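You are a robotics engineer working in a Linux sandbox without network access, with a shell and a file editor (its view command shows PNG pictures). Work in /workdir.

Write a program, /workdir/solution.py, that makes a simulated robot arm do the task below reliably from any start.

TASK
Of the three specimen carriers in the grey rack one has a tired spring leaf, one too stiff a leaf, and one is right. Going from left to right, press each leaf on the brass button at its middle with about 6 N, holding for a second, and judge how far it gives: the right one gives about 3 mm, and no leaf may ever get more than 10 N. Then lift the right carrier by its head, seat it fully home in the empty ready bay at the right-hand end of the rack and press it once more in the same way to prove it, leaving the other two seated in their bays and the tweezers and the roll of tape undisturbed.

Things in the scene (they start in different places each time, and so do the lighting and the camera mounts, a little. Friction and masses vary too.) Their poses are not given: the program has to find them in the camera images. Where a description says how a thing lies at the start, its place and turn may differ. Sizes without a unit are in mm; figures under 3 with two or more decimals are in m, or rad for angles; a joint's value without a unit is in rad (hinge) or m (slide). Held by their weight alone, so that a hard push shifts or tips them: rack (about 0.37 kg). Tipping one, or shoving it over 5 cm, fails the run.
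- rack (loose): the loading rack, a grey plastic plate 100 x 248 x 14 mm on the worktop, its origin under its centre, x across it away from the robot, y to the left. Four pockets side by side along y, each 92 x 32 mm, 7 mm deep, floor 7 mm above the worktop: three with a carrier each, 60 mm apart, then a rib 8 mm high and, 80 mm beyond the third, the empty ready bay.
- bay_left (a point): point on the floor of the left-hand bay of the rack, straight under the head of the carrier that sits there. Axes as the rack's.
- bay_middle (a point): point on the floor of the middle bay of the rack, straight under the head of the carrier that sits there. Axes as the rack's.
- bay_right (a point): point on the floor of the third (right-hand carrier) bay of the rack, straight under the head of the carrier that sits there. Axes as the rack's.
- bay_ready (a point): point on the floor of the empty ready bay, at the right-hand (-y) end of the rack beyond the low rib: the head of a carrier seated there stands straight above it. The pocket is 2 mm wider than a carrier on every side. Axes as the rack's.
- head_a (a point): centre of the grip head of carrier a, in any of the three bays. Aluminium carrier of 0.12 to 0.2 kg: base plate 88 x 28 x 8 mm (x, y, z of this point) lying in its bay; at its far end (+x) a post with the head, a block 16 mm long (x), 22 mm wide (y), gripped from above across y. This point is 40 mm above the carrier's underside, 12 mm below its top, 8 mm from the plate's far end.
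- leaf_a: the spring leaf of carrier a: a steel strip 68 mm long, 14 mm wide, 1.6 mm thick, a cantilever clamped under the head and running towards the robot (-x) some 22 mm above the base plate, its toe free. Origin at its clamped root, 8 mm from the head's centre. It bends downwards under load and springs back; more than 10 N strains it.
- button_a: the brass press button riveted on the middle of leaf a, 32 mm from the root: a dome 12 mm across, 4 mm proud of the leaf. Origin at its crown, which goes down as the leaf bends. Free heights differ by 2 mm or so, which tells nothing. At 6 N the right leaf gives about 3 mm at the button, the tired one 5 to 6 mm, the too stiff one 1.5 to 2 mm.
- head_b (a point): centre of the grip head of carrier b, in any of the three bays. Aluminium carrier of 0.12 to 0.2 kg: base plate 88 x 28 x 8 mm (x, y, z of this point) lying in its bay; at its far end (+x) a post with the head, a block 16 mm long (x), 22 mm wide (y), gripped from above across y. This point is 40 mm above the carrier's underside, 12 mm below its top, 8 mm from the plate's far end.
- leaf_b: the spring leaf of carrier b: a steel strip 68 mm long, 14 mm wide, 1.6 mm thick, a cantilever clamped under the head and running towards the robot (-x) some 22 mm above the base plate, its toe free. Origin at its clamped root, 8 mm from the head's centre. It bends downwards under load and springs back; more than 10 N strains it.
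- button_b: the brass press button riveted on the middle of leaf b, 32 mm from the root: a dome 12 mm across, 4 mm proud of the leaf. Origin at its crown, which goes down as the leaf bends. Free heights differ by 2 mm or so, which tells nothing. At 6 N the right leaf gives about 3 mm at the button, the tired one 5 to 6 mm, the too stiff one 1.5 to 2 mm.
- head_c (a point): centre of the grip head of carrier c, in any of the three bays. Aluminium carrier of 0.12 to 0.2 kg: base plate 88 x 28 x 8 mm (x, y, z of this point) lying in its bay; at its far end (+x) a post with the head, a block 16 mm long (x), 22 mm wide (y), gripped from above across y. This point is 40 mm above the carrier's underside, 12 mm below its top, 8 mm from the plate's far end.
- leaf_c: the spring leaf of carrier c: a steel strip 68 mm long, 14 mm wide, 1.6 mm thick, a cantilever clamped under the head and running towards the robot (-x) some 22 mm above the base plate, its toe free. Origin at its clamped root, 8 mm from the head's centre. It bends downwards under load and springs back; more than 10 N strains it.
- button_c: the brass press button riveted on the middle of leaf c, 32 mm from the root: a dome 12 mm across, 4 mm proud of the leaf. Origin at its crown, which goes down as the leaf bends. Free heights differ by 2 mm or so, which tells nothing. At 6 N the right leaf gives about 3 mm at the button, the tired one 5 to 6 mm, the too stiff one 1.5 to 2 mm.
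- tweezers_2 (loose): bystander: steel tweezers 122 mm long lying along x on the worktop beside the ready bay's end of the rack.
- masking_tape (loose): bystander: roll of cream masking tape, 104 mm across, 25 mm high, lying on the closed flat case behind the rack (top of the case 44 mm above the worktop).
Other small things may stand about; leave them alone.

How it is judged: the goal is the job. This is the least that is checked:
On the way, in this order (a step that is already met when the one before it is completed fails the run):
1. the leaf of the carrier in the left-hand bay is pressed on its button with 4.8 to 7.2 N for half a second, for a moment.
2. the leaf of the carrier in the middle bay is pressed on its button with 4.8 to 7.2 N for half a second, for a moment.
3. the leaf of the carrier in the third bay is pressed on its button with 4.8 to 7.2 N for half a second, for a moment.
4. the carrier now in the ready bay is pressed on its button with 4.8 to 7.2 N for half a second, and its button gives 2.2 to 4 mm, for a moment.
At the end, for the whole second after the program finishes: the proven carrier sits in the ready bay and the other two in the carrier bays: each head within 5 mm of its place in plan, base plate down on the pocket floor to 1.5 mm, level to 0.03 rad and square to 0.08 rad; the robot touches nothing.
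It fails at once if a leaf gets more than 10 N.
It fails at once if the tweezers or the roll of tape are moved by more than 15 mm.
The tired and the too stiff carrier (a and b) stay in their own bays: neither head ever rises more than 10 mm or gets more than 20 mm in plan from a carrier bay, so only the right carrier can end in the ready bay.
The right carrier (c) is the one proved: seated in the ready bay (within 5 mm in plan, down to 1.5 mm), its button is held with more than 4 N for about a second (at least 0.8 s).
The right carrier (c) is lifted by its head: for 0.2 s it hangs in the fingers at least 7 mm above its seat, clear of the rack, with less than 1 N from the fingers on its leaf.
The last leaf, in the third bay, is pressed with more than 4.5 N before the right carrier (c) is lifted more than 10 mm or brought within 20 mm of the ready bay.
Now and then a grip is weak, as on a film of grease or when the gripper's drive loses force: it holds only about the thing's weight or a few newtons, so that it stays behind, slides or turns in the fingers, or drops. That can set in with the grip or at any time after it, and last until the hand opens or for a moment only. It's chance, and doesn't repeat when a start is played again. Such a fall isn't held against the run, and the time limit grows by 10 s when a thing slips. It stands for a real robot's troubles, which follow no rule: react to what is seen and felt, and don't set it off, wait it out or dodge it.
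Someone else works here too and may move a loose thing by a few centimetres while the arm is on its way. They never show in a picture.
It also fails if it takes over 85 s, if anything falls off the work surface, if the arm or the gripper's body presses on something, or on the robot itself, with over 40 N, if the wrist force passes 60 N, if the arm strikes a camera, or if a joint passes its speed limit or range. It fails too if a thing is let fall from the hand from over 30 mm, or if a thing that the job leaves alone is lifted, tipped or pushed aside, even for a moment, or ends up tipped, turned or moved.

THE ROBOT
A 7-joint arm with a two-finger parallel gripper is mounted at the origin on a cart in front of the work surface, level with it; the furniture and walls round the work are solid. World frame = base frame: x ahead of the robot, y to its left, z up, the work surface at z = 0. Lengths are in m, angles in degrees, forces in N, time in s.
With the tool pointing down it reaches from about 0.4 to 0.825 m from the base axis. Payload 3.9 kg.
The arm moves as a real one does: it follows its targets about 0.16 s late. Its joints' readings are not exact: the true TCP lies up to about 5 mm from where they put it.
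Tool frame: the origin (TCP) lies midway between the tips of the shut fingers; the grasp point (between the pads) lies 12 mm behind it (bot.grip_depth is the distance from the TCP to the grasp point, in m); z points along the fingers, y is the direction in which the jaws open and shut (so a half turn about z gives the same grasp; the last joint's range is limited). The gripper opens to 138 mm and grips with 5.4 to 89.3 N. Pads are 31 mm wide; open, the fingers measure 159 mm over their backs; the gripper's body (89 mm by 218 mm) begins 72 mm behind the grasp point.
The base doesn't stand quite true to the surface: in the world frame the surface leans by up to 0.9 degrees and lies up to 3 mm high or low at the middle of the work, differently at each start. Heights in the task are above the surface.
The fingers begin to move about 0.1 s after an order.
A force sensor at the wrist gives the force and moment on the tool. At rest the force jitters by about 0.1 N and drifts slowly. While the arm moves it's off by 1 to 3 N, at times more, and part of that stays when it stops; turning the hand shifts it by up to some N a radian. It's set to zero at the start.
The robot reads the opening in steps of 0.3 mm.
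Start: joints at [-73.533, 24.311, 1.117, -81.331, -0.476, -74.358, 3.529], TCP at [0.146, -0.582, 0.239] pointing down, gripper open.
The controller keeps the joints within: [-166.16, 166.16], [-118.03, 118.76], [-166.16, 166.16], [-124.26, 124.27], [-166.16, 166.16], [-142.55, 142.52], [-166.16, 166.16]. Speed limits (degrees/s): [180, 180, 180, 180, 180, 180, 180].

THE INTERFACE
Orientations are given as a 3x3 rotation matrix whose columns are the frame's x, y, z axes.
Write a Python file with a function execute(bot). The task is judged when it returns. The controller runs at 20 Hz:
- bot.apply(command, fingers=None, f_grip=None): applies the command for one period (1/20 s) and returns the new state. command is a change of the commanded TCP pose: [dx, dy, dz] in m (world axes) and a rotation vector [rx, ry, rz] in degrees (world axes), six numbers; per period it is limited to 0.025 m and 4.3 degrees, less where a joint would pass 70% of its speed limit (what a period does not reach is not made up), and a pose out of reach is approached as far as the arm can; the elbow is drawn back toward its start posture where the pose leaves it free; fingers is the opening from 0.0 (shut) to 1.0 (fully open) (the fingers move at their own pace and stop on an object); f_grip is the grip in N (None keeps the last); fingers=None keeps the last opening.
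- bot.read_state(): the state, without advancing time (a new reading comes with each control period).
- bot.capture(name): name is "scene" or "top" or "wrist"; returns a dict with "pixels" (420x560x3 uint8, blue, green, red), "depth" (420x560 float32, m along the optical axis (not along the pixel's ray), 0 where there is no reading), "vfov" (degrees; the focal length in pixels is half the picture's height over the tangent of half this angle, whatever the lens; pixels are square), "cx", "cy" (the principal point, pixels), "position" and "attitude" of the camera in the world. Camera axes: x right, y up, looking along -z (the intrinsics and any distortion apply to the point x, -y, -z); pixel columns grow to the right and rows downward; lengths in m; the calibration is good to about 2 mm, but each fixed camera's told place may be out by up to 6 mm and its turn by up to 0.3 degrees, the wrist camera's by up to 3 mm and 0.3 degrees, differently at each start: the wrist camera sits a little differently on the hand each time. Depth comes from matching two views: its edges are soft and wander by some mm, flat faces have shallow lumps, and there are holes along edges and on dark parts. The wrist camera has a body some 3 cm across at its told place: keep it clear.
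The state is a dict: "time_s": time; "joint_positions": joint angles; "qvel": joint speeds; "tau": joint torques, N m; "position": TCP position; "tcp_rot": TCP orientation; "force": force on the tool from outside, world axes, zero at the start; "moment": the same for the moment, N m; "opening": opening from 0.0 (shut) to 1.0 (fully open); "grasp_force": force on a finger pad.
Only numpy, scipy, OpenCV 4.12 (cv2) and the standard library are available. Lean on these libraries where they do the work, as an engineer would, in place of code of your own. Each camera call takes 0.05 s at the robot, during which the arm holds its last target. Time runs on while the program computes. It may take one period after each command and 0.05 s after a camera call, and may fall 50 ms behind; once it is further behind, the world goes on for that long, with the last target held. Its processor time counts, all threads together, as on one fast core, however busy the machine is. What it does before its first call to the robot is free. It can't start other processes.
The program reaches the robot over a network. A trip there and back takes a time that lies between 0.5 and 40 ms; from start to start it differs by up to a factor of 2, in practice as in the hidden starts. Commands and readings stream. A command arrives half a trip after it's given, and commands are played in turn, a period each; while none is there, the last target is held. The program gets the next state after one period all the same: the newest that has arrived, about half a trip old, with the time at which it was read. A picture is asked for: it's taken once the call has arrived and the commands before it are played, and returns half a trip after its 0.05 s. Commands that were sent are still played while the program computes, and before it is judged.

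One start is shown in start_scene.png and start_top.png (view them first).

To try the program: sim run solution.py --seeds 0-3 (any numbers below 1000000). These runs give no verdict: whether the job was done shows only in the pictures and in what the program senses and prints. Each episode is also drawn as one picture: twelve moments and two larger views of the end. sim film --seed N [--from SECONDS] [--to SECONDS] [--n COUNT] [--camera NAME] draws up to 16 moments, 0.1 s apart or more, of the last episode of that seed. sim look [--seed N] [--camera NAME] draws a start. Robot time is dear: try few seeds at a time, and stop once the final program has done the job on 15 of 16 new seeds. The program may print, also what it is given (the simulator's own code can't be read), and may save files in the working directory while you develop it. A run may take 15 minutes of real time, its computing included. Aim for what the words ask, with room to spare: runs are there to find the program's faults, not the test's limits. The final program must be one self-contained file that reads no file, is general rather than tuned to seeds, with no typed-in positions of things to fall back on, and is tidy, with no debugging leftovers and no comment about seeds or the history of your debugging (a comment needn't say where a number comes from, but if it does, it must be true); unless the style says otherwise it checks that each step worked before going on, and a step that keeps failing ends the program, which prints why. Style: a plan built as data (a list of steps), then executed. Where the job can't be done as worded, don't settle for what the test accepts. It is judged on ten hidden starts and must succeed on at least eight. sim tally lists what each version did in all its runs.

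View /workdir/start_scene.png

View /workdir/start_top.png

```bash
cd /workdir; ls -la; sim --help; sim run --help; sim look --help; sim film --help; nproc; python3 -c "import matplotlib; print('mpl')"
```

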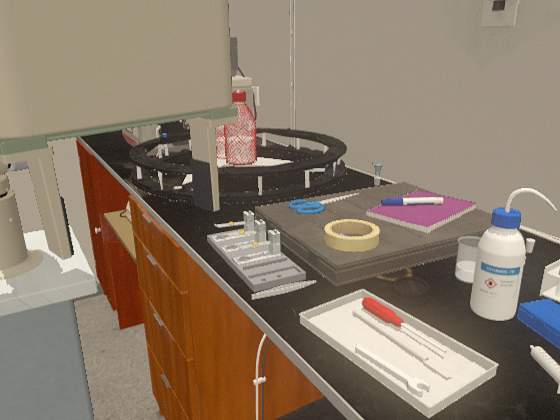

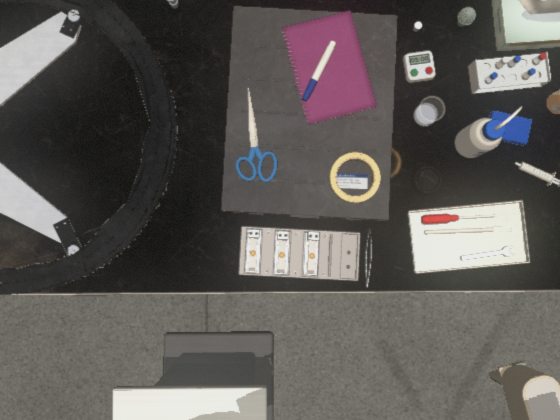

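```text
total 720
drwxr-xr-x  3 agent agent   4096 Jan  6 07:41 .
drwxr-xr-x 23 root  root    4096 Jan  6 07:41 ..
drwxr-xr-x  2 agent agent   4096 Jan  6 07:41 pics
-rw-r--r--  1 agent agent 379760 Jan  1  1970 start_scene.png
-rw-r--r--  1 agent agent 340713 Jan  1  1970 start_top.png
usage: sim [-h] {run,look,film,tally} ...

positional arguments:
  {run,look,film,tally}

options:
  -h, --help            show this help message and exit
usage: sim run [-h] [--seeds SEEDS] [--film] program

positional arguments:
  program

options:
  -h, --help     show this help message and exit
  --seeds SEEDS
  --film
usage: sim look [-h] [--seed SEED] [--camera CAMERA]

options:
  -h, --help       show this help message and exit
  --seed SEED
  --camera CAMERA
usage: sim film [-h] [--seed SEED] [--from START] [--to STOP] [--n N]
                [--camera CAMERA]

options:
  -h, --help       show this help message and exit
  --seed SEED
  --from START
  --to STOP
  --n N
  --camera CAMERA
4
Traceback (most recent call last):
  File "<string>", line 1, in <module>
    import matplotlib; print('mpl')
    ^^^^^^^^^^^^^^^^^
ModuleNotFoundError: No module named 'matplotlib'
```

```bash
cd /workdir; mkdir -p data; cat > probe0.py <<'E'
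import numpy as np, pickle, time, os
def execute(bot):
    s=bot.read_state(); print(s); print([a for a in dir(bot) if not a.startswith('_')])
    d={n:bot.capture(n) for n in ('top','scene','wrist')}
    for n in d: print(n,{k:v for k,v in d[n].items() if k not in('pixels','depth')})
    d['s']=s
    pickle.dump(d,open('data/p0_%d.pkl'%len(os.listdir('data')),'wb'))
E
sim run probe0.py --seeds 0-2; ls data pics
```

```text
seed 0: ran (1.45 s)
  peaks (forces smoothed over 0.04 s; joint_speed as a share of its limit): {'wrist_N': 2.86, 'joint_speed': 0.01}
  printed:
    {'time_s': 0.0, 'joint_positions': array([-73.26914408,  24.82463951,   1.49483532, -81.79377459,
            -0.19402254, -74.26416626,   3.67870411]), 'qvel': array([-0.06872789, -2.16258619, -0.46354331,  1.23529393, -0.43048668,
            0.30041426,  0.12779162]), 'tau': array([-8.21875200e-01, -2.77422219e+01, -9.56460055e-01,  1.22166021e+01,
           -9.42341013e-01, -1.88236507e-02,  5.73907598e-03]), 'position': array([ 0.1528704 , -0.57725337,  0.22959808]), 'tcp_rot': array([[ 0.24985527, -0.96827978,  0.00257016],
           [-0.96815546, -0.24977832,  0.01690546],
           [-0.01572724, -0.00671224, -0.99985379]]), 'force': array([0., 0., 0.]), 'moment': array([-0.00258834, -0.00167424, -0.00389328]), 'grasp_force': 0.0, 'opening': 0.9994185201337404}
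    ['PlanningError', 'apply', 'capture', 'grip_depth', 'read_state']
    top {'vfov': 35.37858390483735, 'cx': 276.29534720691294, 'cy': 208.39396180379063, 'position': array([ 0.44771056, -0.15796046,  1.37529527]), 'attitude': array([[ 0.00268576,  0.99816627, -0.06047226],
           [-0.9999733 ,  0.0022698 , -0.00694618],
           [-0.00679618,  0.0604893 ,  0.99814571]])}
    scene {'vfov': 46.60692594130327, 'cx': 281.5939720266742, 'cy': 212.90288379845185, 'position': array([ 0.05223156, -1.02001392,  0.39395087]), 'attitude': array([[ 0.87524151,  0.18673054, -0.4461883 ],
           [-0.48243285,  0.27065362, -0.83306972],
           [-0.03479708,  0.9443931 ,  0.32697223]])}
    wrist {'vfov': 53.440610621839895, 'cx': 277.14122485645123, 'cy': 211.74968615322732, 'position': array([ 0.15893504, -0.64587127,  0.40639389]), 'attitude': array([[-0.96859418,  0.2427798 ,  0.05369625],
           [-0.24855852, -0.93964248, -0.2351397 ],
           [-0.00663189, -0.2411016 ,  0.97047722]])}
seed 1: ran (1.46 s)
  peaks (forces smoothed over 0.04 s; joint_speed as a share of its limit): {'wrist_N': 2.99, 'joint_speed': 0.02}
  printed:
    {'time_s': 0.0, 'joint_positions': array([-73.78291593,  24.82767192,   1.48422714, -81.78877882,
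            -0.21813491, -74.22287296,   3.72045208]), 'qvel': array([-0.18244237, -1.70645506, -0.05757723,  2.06617038, -0.44297576,
           -0.0668195 ,  0.04260572]), 'tau': array([ 4.28512496e-01, -2.79686268e+01, -6.26943857e-01,  1.20903384e+01,
           -7.34920895e-01, -1.85905199e-01,  1.93236330e-02]), 'position': array([ 0.14754299, -0.57893556,  0.22961859]), 'tcp_rot': array([[ 0.24040069, -0.97067054,  0.00249364],
           [-0.97055862, -0.24033182,  0.01601787],
           [-0.01494878, -0.00627093, -0.9998686 ]]), 'force': array([0., 0., 0.]), 'moment': array([ 0.00384192, -0.00879015,  0.00260065]), 'grasp_force': 0.0, 'opening': 0.9994185201337404}
    ['PlanningError', 'apply', 'capture', 'grip_depth', 'read_state']
    top {'vfov': 35.37858390483735, 'cx': 276.29534720691294, 'cy': 208.39396180379063, 'position': array([ 0.46412447, -0.15604515,  1.36863945]), 'attitude': array([[-0.01922778,  0.9995332 , -0.02374196],
           [-0.99979105, -0.01905708,  0.00739552],
           [ 0.00693962,  0.0238792 ,  0.99969076]])}
    scene {'vfov': 46.60692594130327, 'cx': 281.5939720266742, 'cy': 212.90288379845185, 'position': array([ 0.07331813, -0.99797933,  0.40704218]), 'attitude': array([[ 0.87339384,  0.17836705, -0.4531759 ],
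           [-0.48683677,  0.29461771, -0.82230795],
           [-0.01315899,  0.93882139,  0.34415293]])}
    wrist {'vfov': 53.440610621839895, 'cx': 277.14122485645123, 'cy': 211.74968615322732, 'position': array([ 0.15239988, -0.64745282,  0.40647058]), 'attitude': array([[-0.97117406,  0.2326647 ,  0.05184677],
           [-0.23829871, -0.94226116, -0.23528201],
           [-0.00588862, -0.24085481,  0.97054329]])}
seed 2: ran (1.46 s)
  peaks (forces smoothed over 0.04 s; joint_speed as a share of its limit): {'wrist_N': 2.81, 'joint_speed': 0.01}
  printed:
    {'time_s': 0.0, 'joint_positions': array([-73.24560455,  24.82411104,   1.51339707, -81.80187327,
            -0.29329562, -74.2033602 ,   3.41068026]), 'qvel': array([ 0.00987573, -1.84949663, -0.41672772,  1.81653109, -1.13573763,
            0.37941582, -0.59666289]), 'tau': array([-2.03833371e-01, -2.75503209e+01, -1.11681000e+00,  1.22926018e+01,
           -9.48960172e-01, -6.05581355e-02,  8.77736555e-03]), 'position': array([ 0.15284031, -0.57764574,  0.22959699]), 'tcp_rot': array([[ 0.25551931, -0.96680295,  0.0013946 ],
           [-0.96669263, -0.25546774,  0.0155432 ],
           [-0.01467093, -0.00531974, -0.99987822]]), 'force': array([0., 0., 0.]), 'moment': array([ 0.00096758,  0.0050479 , -0.00274928]), 'grasp_force': 0.0, 'opening': 0.9994185201337404}
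    ['PlanningError', 'apply', 'capture', 'grip_depth', 'read_state']
    top {'vfov': 35.37858390483735, 'cx': 276.29534720691294, 'cy': 208.39396180379063, 'position': array([ 0.42971598, -0.17922705,  1.39598872]), 'attitude': array([[-0.02939788,  0.99770805, -0.06094599],
           [-0.99945444, -0.03025805, -0.01323896],
           [-0.01505272,  0.06052355,  0.99805326]])}
    scene {'vfov': 46.60692594130327, 'cx': 281.5939720266742, 'cy': 212.90288379845185, 'position': array([ 0.04640382, -1.02117188,  0.39614024]), 'attitude': array([[ 0.87707282,  0.15930467, -0.45317247],
           [-0.48035362,  0.29462723, -0.82610846],
           [ 0.00191401,  0.94224032,  0.33493211]])}
    wrist {'vfov': 53.440610621839895, 'cx': 277.14122485645123, 'cy': 211.74968615322732, 'position': array([ 0.15851944, -0.64597084,  0.40649741]), 'attitude': array([[-0.96744058,  0.24668028,  0.05663527],
           [-0.2530544 , -0.93858116, -0.23458233],
           [-0.00471003, -0.24127627,  0.97044504]])}
3 run
data:
p0_0.pkl
p0_1.pkl
p0_2.pkl

pics:
```

```bash
cd /workdir; cat > v.py <<'E'
import numpy as np,cv2,pickle
def cloud(c):
    h,w=c['depth'].shape; f=h/2/np.tan(np.radians(c['vfov'])/2)
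    u,v=np.meshgrid(np.arange(w),np.arange(h)); d=c['depth']
    p=np.dstack([(u-c['cx'])/f*d,-(v-c['cy'])/f*d,-d])
    return p@c['attitude'].T+c['position']
def hm(c,lo=-.01,hi=.07):
    P=cloud(c); z=np.clip((P[...,2]-lo)/(hi-lo),0,1)
    o=cv2.applyColorMap((z*255).astype(np.uint8),cv2.COLORMAP_TURBO); o[c['depth']==0]=0; return o
E
python3 -c "
from v import *
rows=[]
for i in range(3):
    d=pickle.load(open(f'data/p0_{i}.pkl','rb'))
    rows.append(np.hstack([d['top']['pixels'],hm(d['top']),d['wrist']['pixels']]))
    s=d['s'];c=d['wrist'];print(s['tcp_rot'].T@(c['position']-s['position']),s['tcp_rot'].T@c['attitude'])
cv2.imwrite('pics/a.png',np.vstack(rows))
"; ls . pics
```

View /workdir/pics/a.png

```text
[ 0.0650239   0.01064341 -0.17791414] [[-2.10001647e-03  9.74052937e-01  2.26310552e-01]
 [ 9.99997733e-01  2.12495581e-03  1.33410753e-04]
 [-3.50950788e-04  2.26310319e-01 -9.74055192e-01]]
[ 0.06516757  0.0100803  -0.17791439] [[-1.26077214e-03  9.74171672e-01  2.25805146e-01]
 [ 9.99999203e-01  1.24187437e-03  2.25735829e-04]
 [-6.05161727e-05  2.25805251e-01 -9.74172462e-01]]
[ 0.0649052   0.01102319 -0.17793295] [[-2.50482510e-03  9.73890819e-01  2.27003080e-01]
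 [ 9.99996699e-01  2.56950930e-03  1.05519078e-05]
 [-5.73010120e-04  2.27002357e-01 -9.73894040e-01]]
.:
data
pics
probe0.py
start_scene.png
start_top.png
v.py

pics:
a.png
```

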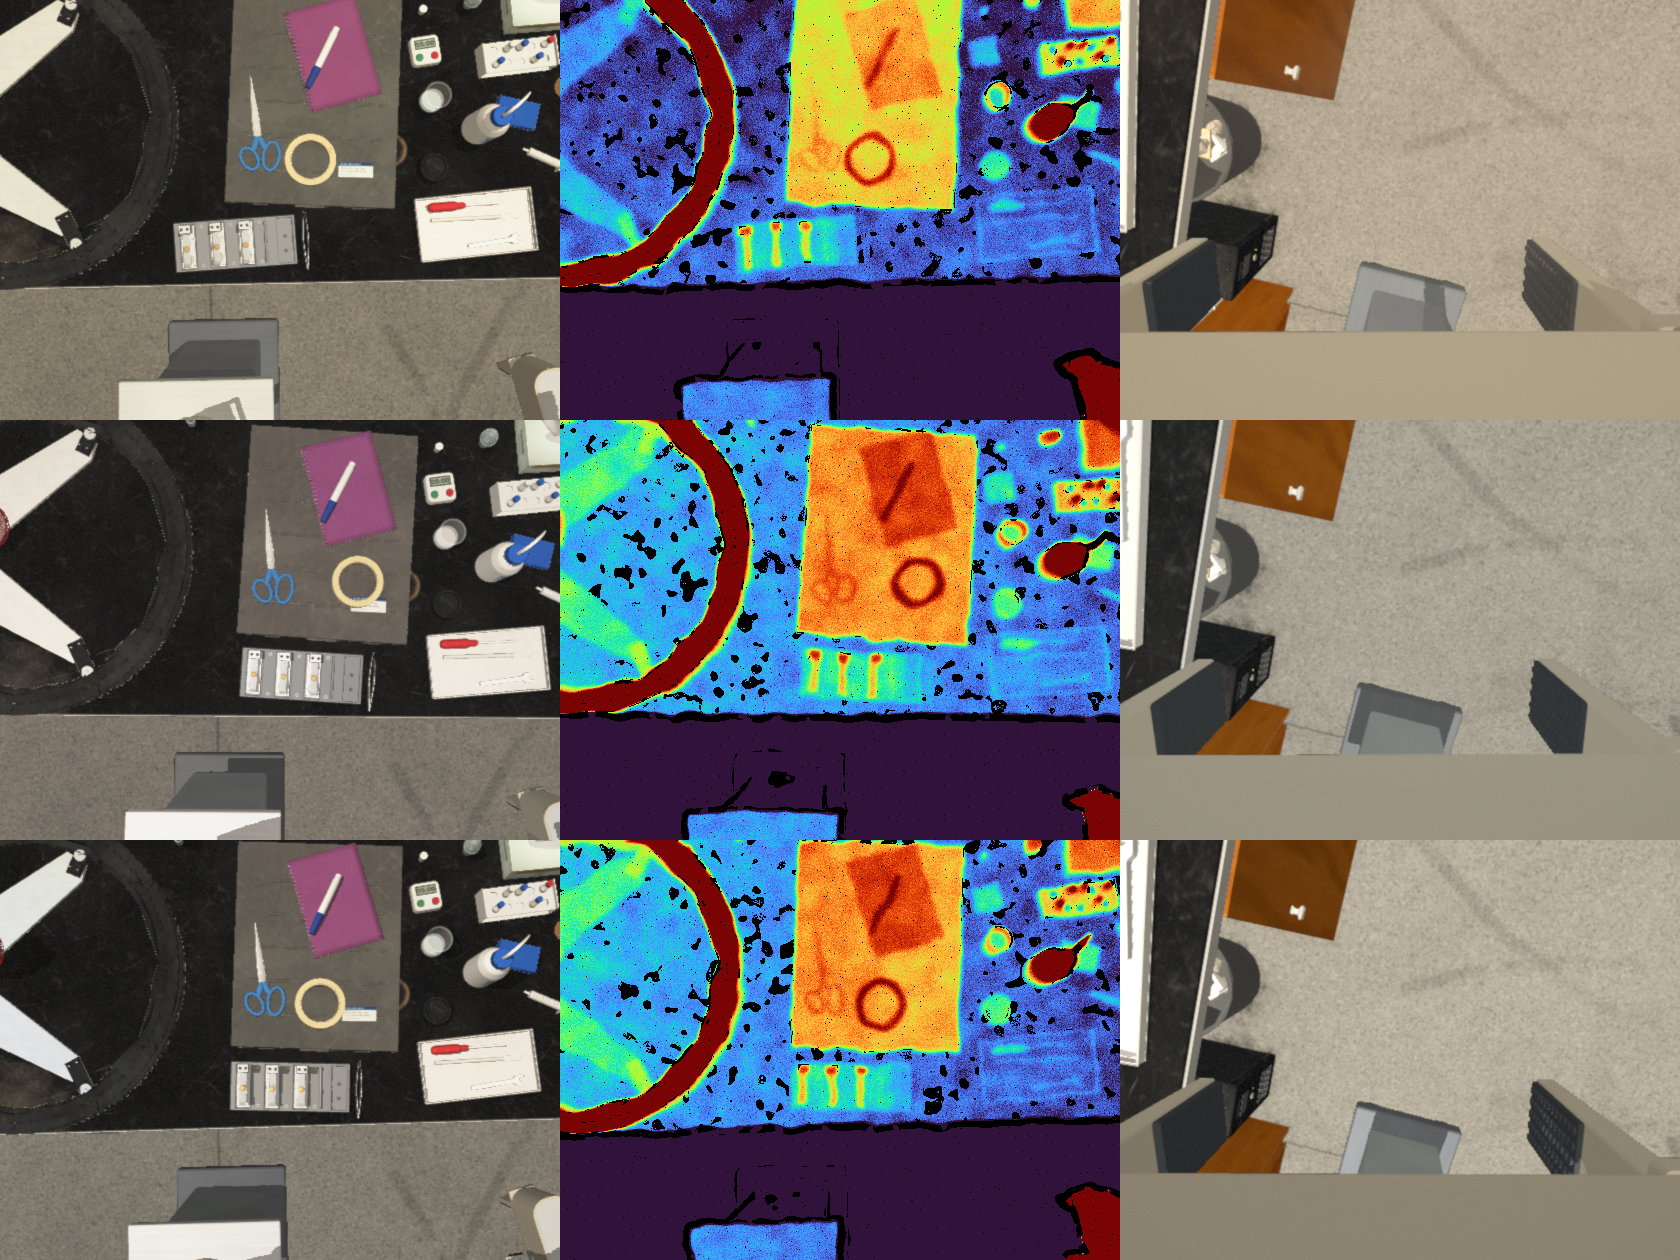

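```bash
cd /workdir; python3 -c "
from v import *
rows=[]
for i in range(3):
    d=pickle.load(open(f'data/p0_{i}.pkl','rb'))
    c=d['top'];P=cloud(c)
    rows.append(np.hstack([cv2.resize(c['pixels'][170:310,140:400],None,fx=3,fy=3,interpolation=cv2.INTER_CUBIC),cv2.resize(hm(c,0,.2)[170:310,140:400],None,fx=3,fy=3,interpolation=cv2.INTER_NEAREST)]))
    m=(P[...,0]>.4)&(P[...,0]<.8)&(P[...,1]>0)&(P[...,1]<.25)&(c['depth']>0)
    print(np.percentile(P[m][:,2],[50,80,90,99,100]))
    hsv=cv2.cvtColor(c['pixels'],cv2.COLOR_BGR2HSV)
    b=((hsv[...,0]>10)&(hsv[...,0]<30)&(hsv[...,1]>70)&(hsv[...,2]>130)).astype(np.uint8)
    n,l,st,ce=cv2.connectedComponentsWithStats(b)
    for k in range(1,n):
        if st[k,4]>4: print(st[k,4],np.median(P[l==k],0).round(3),np.median(hsv[l==k],0))
cv2.imwrite('pics/a.png',np.vstack(rows))
"
```

View /workdir/pics/a.png

```text
[0.00132984 0.08247235 0.08729467 0.093852   0.09947602]
63 [ 0.739 -0.756  0.008] [ 15. 131. 146.]
1081 [ 0.592 -0.234  0.059] [ 23.  85. 238.]
11 [ 0.606 -0.436 -0.009] [ 16. 111. 133.]
25 [ 0.423 -0.102  0.036] [ 17. 128. 219.]
27 [ 0.422 -0.043  0.036] [ 17. 126. 215.]
27 [0.417 0.017 0.038] [ 17. 127. 215.]
[0.01067496 0.09271195 0.09692808 0.10220513 0.10843001]
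1039 [ 0.624 -0.309  0.067] [ 23.  81. 230.]
22 [ 0.436 -0.102  0.038] [ 19.5 118.  224. ]
22 [ 0.432 -0.162  0.043] [ 19. 115. 223.]
26 [ 0.428 -0.225  0.041] [ 19. 118. 218.]
[0.00981408 0.08989103 0.09504786 0.1006606  0.10537485]
65 [ 0.748 -0.764  0.009] [ 14. 132. 147.]
1007 [ 0.602 -0.251  0.065] [ 23.  82. 234.]
27 [ 0.435 -0.089  0.043] [ 19. 117. 224.]
26 [ 0.431 -0.149  0.037] [ 19. 118. 227.]
24 [ 0.428 -0.209  0.04 ] [ 19.  113.5 229. ]
```

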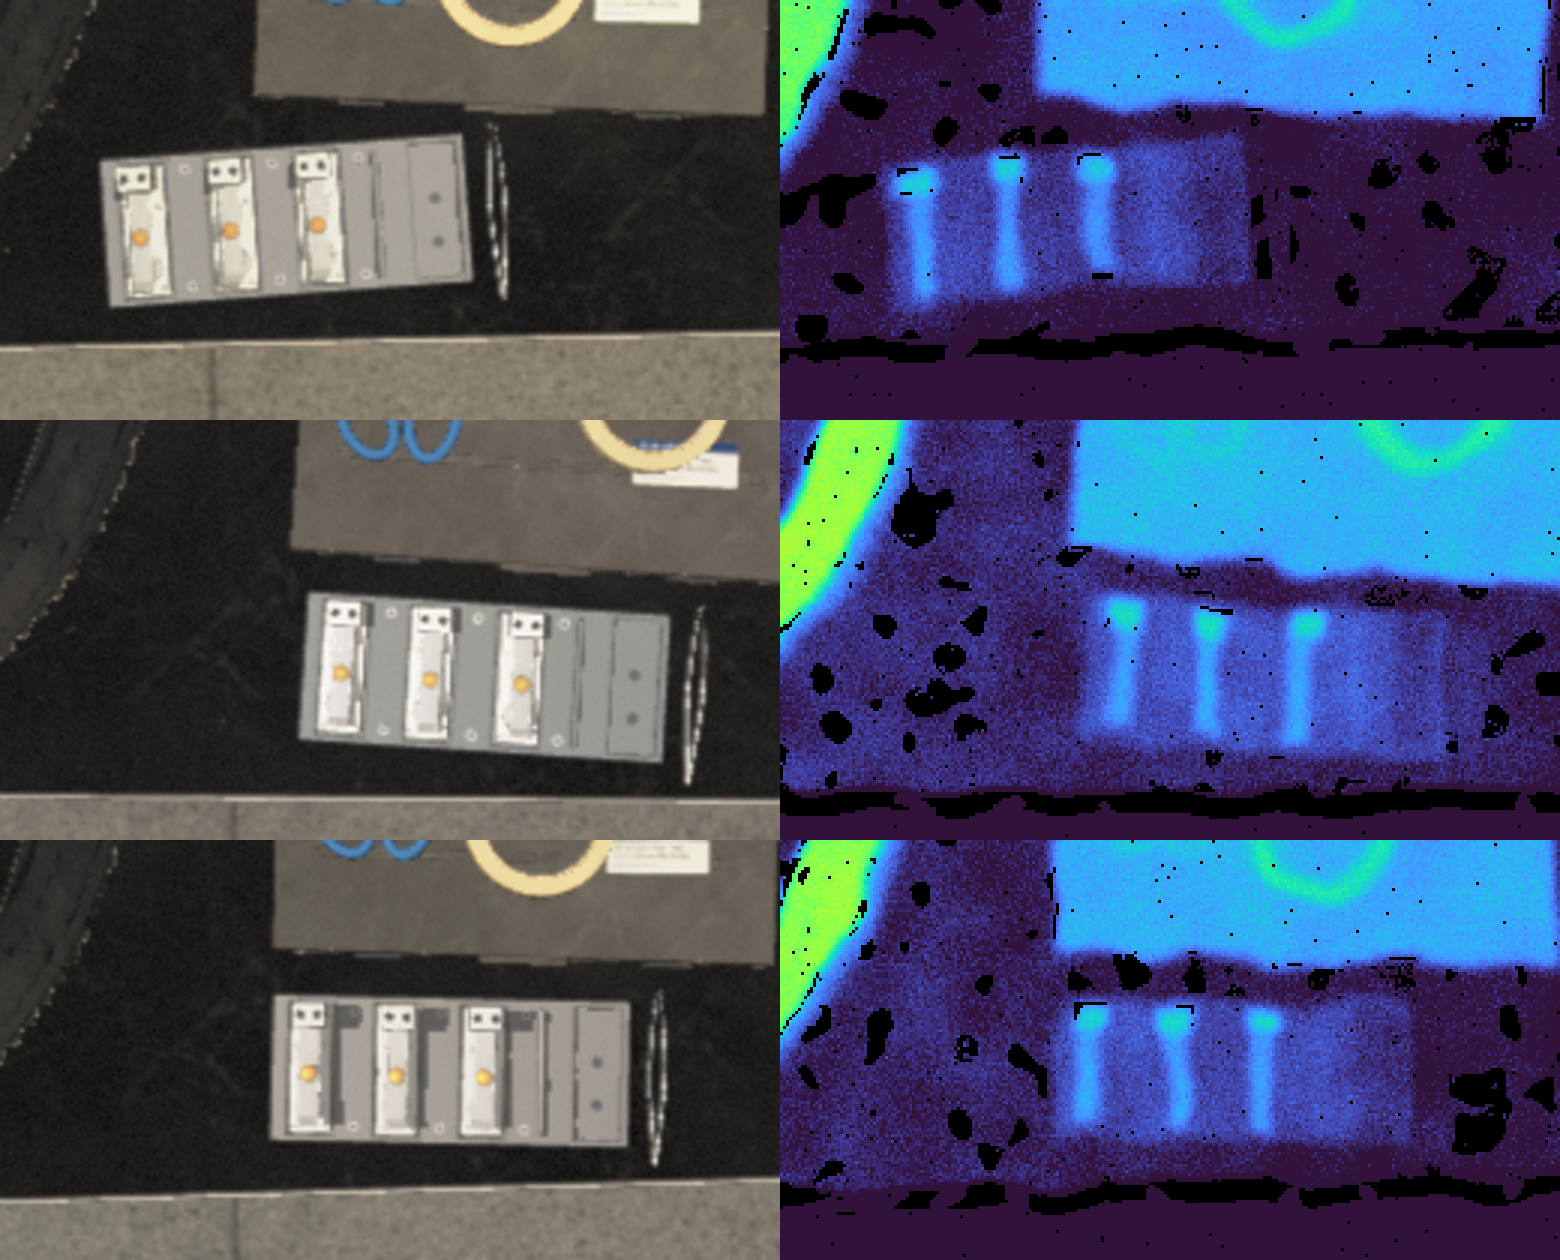

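```bash
cd /workdir; cat > probe1.py <<'E'
import numpy as np, pickle, time, os, cv2
from scipy.spatial.transform import Rotation as Rot
def cloud(c):
    h,w=c['depth'].shape; f=h/2/np.tan(np.radians(c['vfov'])/2)
    u,v=np.meshgrid(np.arange(w),np.arange(h)); d=c['depth']
    p=np.dstack([(u-c['cx'])/f*d,-(v-c['cy'])/f*d,-d])
    return p@c['attitude'].T+c['position']
def buttons(c,lo,hi):
    P=cloud(c);hsv=cv2.cvtColor(c['pixels'],cv2.COLOR_BGR2HSV)
    b=((hsv[...,0]>10)&(hsv[...,0]<30)&(hsv[...,1]>80)&(hsv[...,2]>130)&(P[...,2]>.025)&(P[...,2]<.055)).astype(np.uint8)
    n,l,st,ce=cv2.connectedComponentsWithStats(b)
    o=[np.median(P[l==k],0) for k in range(1,n) if lo<st[k,4]<hi]
    return np.array(sorted([p for p in o if .35<p[0]<.5],key=lambda p:-p[1]))
def down(y): return Rot.from_euler('z',y).as_matrix()@np.diag([1.,-1,-1])
def execute(bot):
    L=[];I=[]
    s=bot.read_state(); cp=s['position'].copy(); cR=s['tcp_rot'].copy()
    def step(p,R,**k):
        nonlocal cp,cR,s
        s=bot.apply(np.r_[p-cp,Rot.from_matrix(R@cR.T).as_rotvec(degrees=True)],**k);cp=p.copy();cR=R;L.append(dict(s,cp=cp,cR=cR))
    def move(p,R,T,w=8,**k):
        p0=cp.copy();R0=cR;rv=Rot.from_matrix(R@R0.T).as_rotvec();n=int(T*20)
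        for i in range(1,n+1):
            t=i/n;a=t**3*(10-15*t+6*t*t);step(p0+a*(p-p0),Rot.from_rotvec(a*rv).as_matrix()@R0,**k)
        for i in range(w): step(cp,cR)
    def cap(n='wrist'):
        c=bot.capture(n);c['s']=bot.read_state();I.append(c);print(len(I)-1,round(s['time_s'],2),(s['position']-cp).round(4),s['force'].round(2),s['joint_positions'].round(0));return c
    B=buttons(cap('top'),10,60);print(B)
    d=B[0]-B[2];yaw=np.arctan2(-d[0],d[1]);R=down(yaw);ex=R[:,0];ey=-R[:,1];ez=np.array([0,0,1.])
    ctr=B[2]+.02*ey
    move(np.r_[ctr[:2],.2],R,3);cap()
    move(np.r_[ctr[:2],.12],R,1);c=cap();B2=buttons(c,60,2000);print(B2)
    move(cp,R,1,fingers=0);cap()
    move(np.r_[ctr[:2]-.03*ex[:2],.12],R,1);cap()
    move(np.r_[B2[0,:2]-.03*ex[:2],.08],R,1);cap()
    move(np.r_[B2[0,:2],.07],R,1);c=cap();B3=buttons(c,60,2000);print(B3)
    for b in B2[:3]:
        move(np.r_[b[:2]-.003*ex[:2],.07],R,1,0)
        move(np.r_[b[:2]-.003*ex[:2],b[2]+.008],R,.8,12);cap()
        f0=np.mean([l['force'][2] for l in L[-5:]])
        for i in range(200):
            f=s['force'][2]-f0
            if f>5: break
            step(cp-ez*.00015,R)
        for i in range(25): step(cp,R)
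        cap();cap('scene')
        for i in range(50): step(cp+ez*.00015,R)
        move(np.r_[cp[:2],.07],R,.6)
    move(np.r_[B2[2,:2]+.04*ex[:2],.09],R,1,fingers=.35);cap()
    move(np.r_[B2[2,:2]+.04*ex[:2],.065],R,1);cap();cap('scene')
    move(np.r_[B2[2,:2]+.04*ex[:2]-.08*ey[:2],.065],R,1);cap();cap('scene')
    pickle.dump((L,I),open('data/p1_%d.pkl'%len([f for f in os.listdir('data') if f[:2]=='p1']),'wb'))
E
sim run probe1.py --seeds 1; python3 -c "
from v import *
L,I=pickle.load(open('data/p1_0.pkl','rb'))
ims=[I[k]['pixels'] for k in (1,2,3,4,5,6,7,8,9,16,17,19)]
cv2.imwrite('pics/a.png',np.vstack([np.hstack(ims[i:i+3]) for i in range(0,12,3)]))
"
```

View /workdir/pics/a.png

```text
seed 1: ran (59.05 s, 0.07 s of it while the program computed)
  peaks (forces smoothed over 0.04 s; joint_speed as a share of its limit): {'wrist_N': 5.43, 'joint_speed': 0.22}
  printed:
    0 0.0 [0. 0. 0.] [0. 0. 0.] [-74.  25.   1. -82.  -0. -74.   4.]
    [[ 0.4172337   0.01690962  0.03828989]
     [ 0.42179155 -0.04318754  0.03673936]
     [ 0.42393325 -0.10244666  0.03683164]]
    1 3.45 [-0.0018 -0.004   0.0089] [ 0.68  3.44 -1.42] [ -20.    5.   14. -112.   -2.  -63.   -8.]
    2 4.9 [-0.0021 -0.0035  0.0088] [ 0.83  3.21 -1.23] [ -12.   11.    6. -117.   -2.  -51.   -8.]
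    [[ 0.41913775  0.00917439  0.04255641]
     [ 0.42222393 -0.05098326  0.04312334]
     [ 0.42413844 -0.10926725  0.04148476]]
    3 6.36 [-0.0014 -0.0031  0.0089] [ 0.67  3.19 -1.48] [  -8.   12.    1. -117.   -1.  -51.  -10.]
    4 7.81 [-0.0017 -0.003   0.0091] [ 0.98  3.21 -1.4 ] [  -5.   10.   -3. -120.    0.  -50.  -12.]
    5 9.26 [-0.0014 -0.0026  0.0091] [ 0.93  3.08 -1.31] [  12.   13.   -7. -124.    2.  -43.    0.]
    6 10.71 [-0.0016 -0.0031  0.0089] [ 1.03  3.2  -1.49] [  11.   16.   -7. -120.    2.  -42.   -0.]
    [[ 0.42171433  0.00978274  0.04312537]
     [ 0.4221073  -0.05094387  0.04363686]
     [ 0.42398199 -0.10902796  0.04191275]]
    7 13.16 [-0.0015 -0.0031  0.0089] [ 0.68  3.21 -1.22] [  12.   18.   -7. -122.    3.  -39.   -1.]
    8 21.91 [-0.0016 -0.0031  0.0089] [-0.74  2.49  4.33] [  12.   21.   -8. -123.    4.  -36.   -2.]
    9 21.91 [-0.0016 -0.0031  0.0089] [-0.74  2.49  4.33] [  12.   21.   -8. -123.    4.  -36.   -2.]
    10 27.92 [-0.0015 -0.0031  0.009 ] [ 0.82  3.19 -1.5 ] [   5.   19.  -10. -120.    5.  -40.  -11.]
    11 35.87 [-0.0016 -0.003   0.0089] [-0.8   3.42  4.69] [   5.   22.  -10. -121.    6.  -37.  -12.]
    12 35.87 [-0.0016 -0.003   0.0089] [-0.8   3.42  4.69] [   5.   22.  -10. -121.    6.  -37.  -12.]
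    13 41.87 [-0.0015 -0.0031  0.009 ] [ 0.79  3.03 -1.02] [  -2.   21.  -11. -118.    6.  -40.  -20.]
    14 49.62 [-0.0014 -0.0032  0.0091] [-0.73  3.28  5.73] [  -2.   23.  -11. -119.    7.  -37.  -20.]
    15 49.62 [-0.0014 -0.0032  0.0091] [-0.73  3.28  5.73] [  -2.   23.  -11. -119.    7.  -37.  -20.]
    16 54.62 [-0.0016 -0.0027  0.0086] [ 0.83  2.89 -1.62] [  -1.   21.  -10. -110.    4.  -48.  -17.]
    17 56.08 [-0.0015 -0.0029  0.0088] [ 0.9   3.18 -1.36] [  -3.   23.   -9. -112.    4.  -45.  -17.]
    18 56.08 [-0.0015 -0.0029  0.0088] [ 0.9   3.18 -1.36] [  -3.   23.   -9. -112.    4.  -45.  -17.]
    19 57.58 [-0.0013 -0.0023  0.0086] [ 0.87  3.35 -1.31] [ -13.   25.   -7. -108.    4.  -46.  -26.]
    20 57.58 [-0.0013 -0.0023  0.0086] [ 0.87  3.35 -1.31] [ -13.   25.   -7. -108.    4.  -46.  -26.]
seed 1 drawn, picture: /workdir/pics/film_4_1.png
1 run
```

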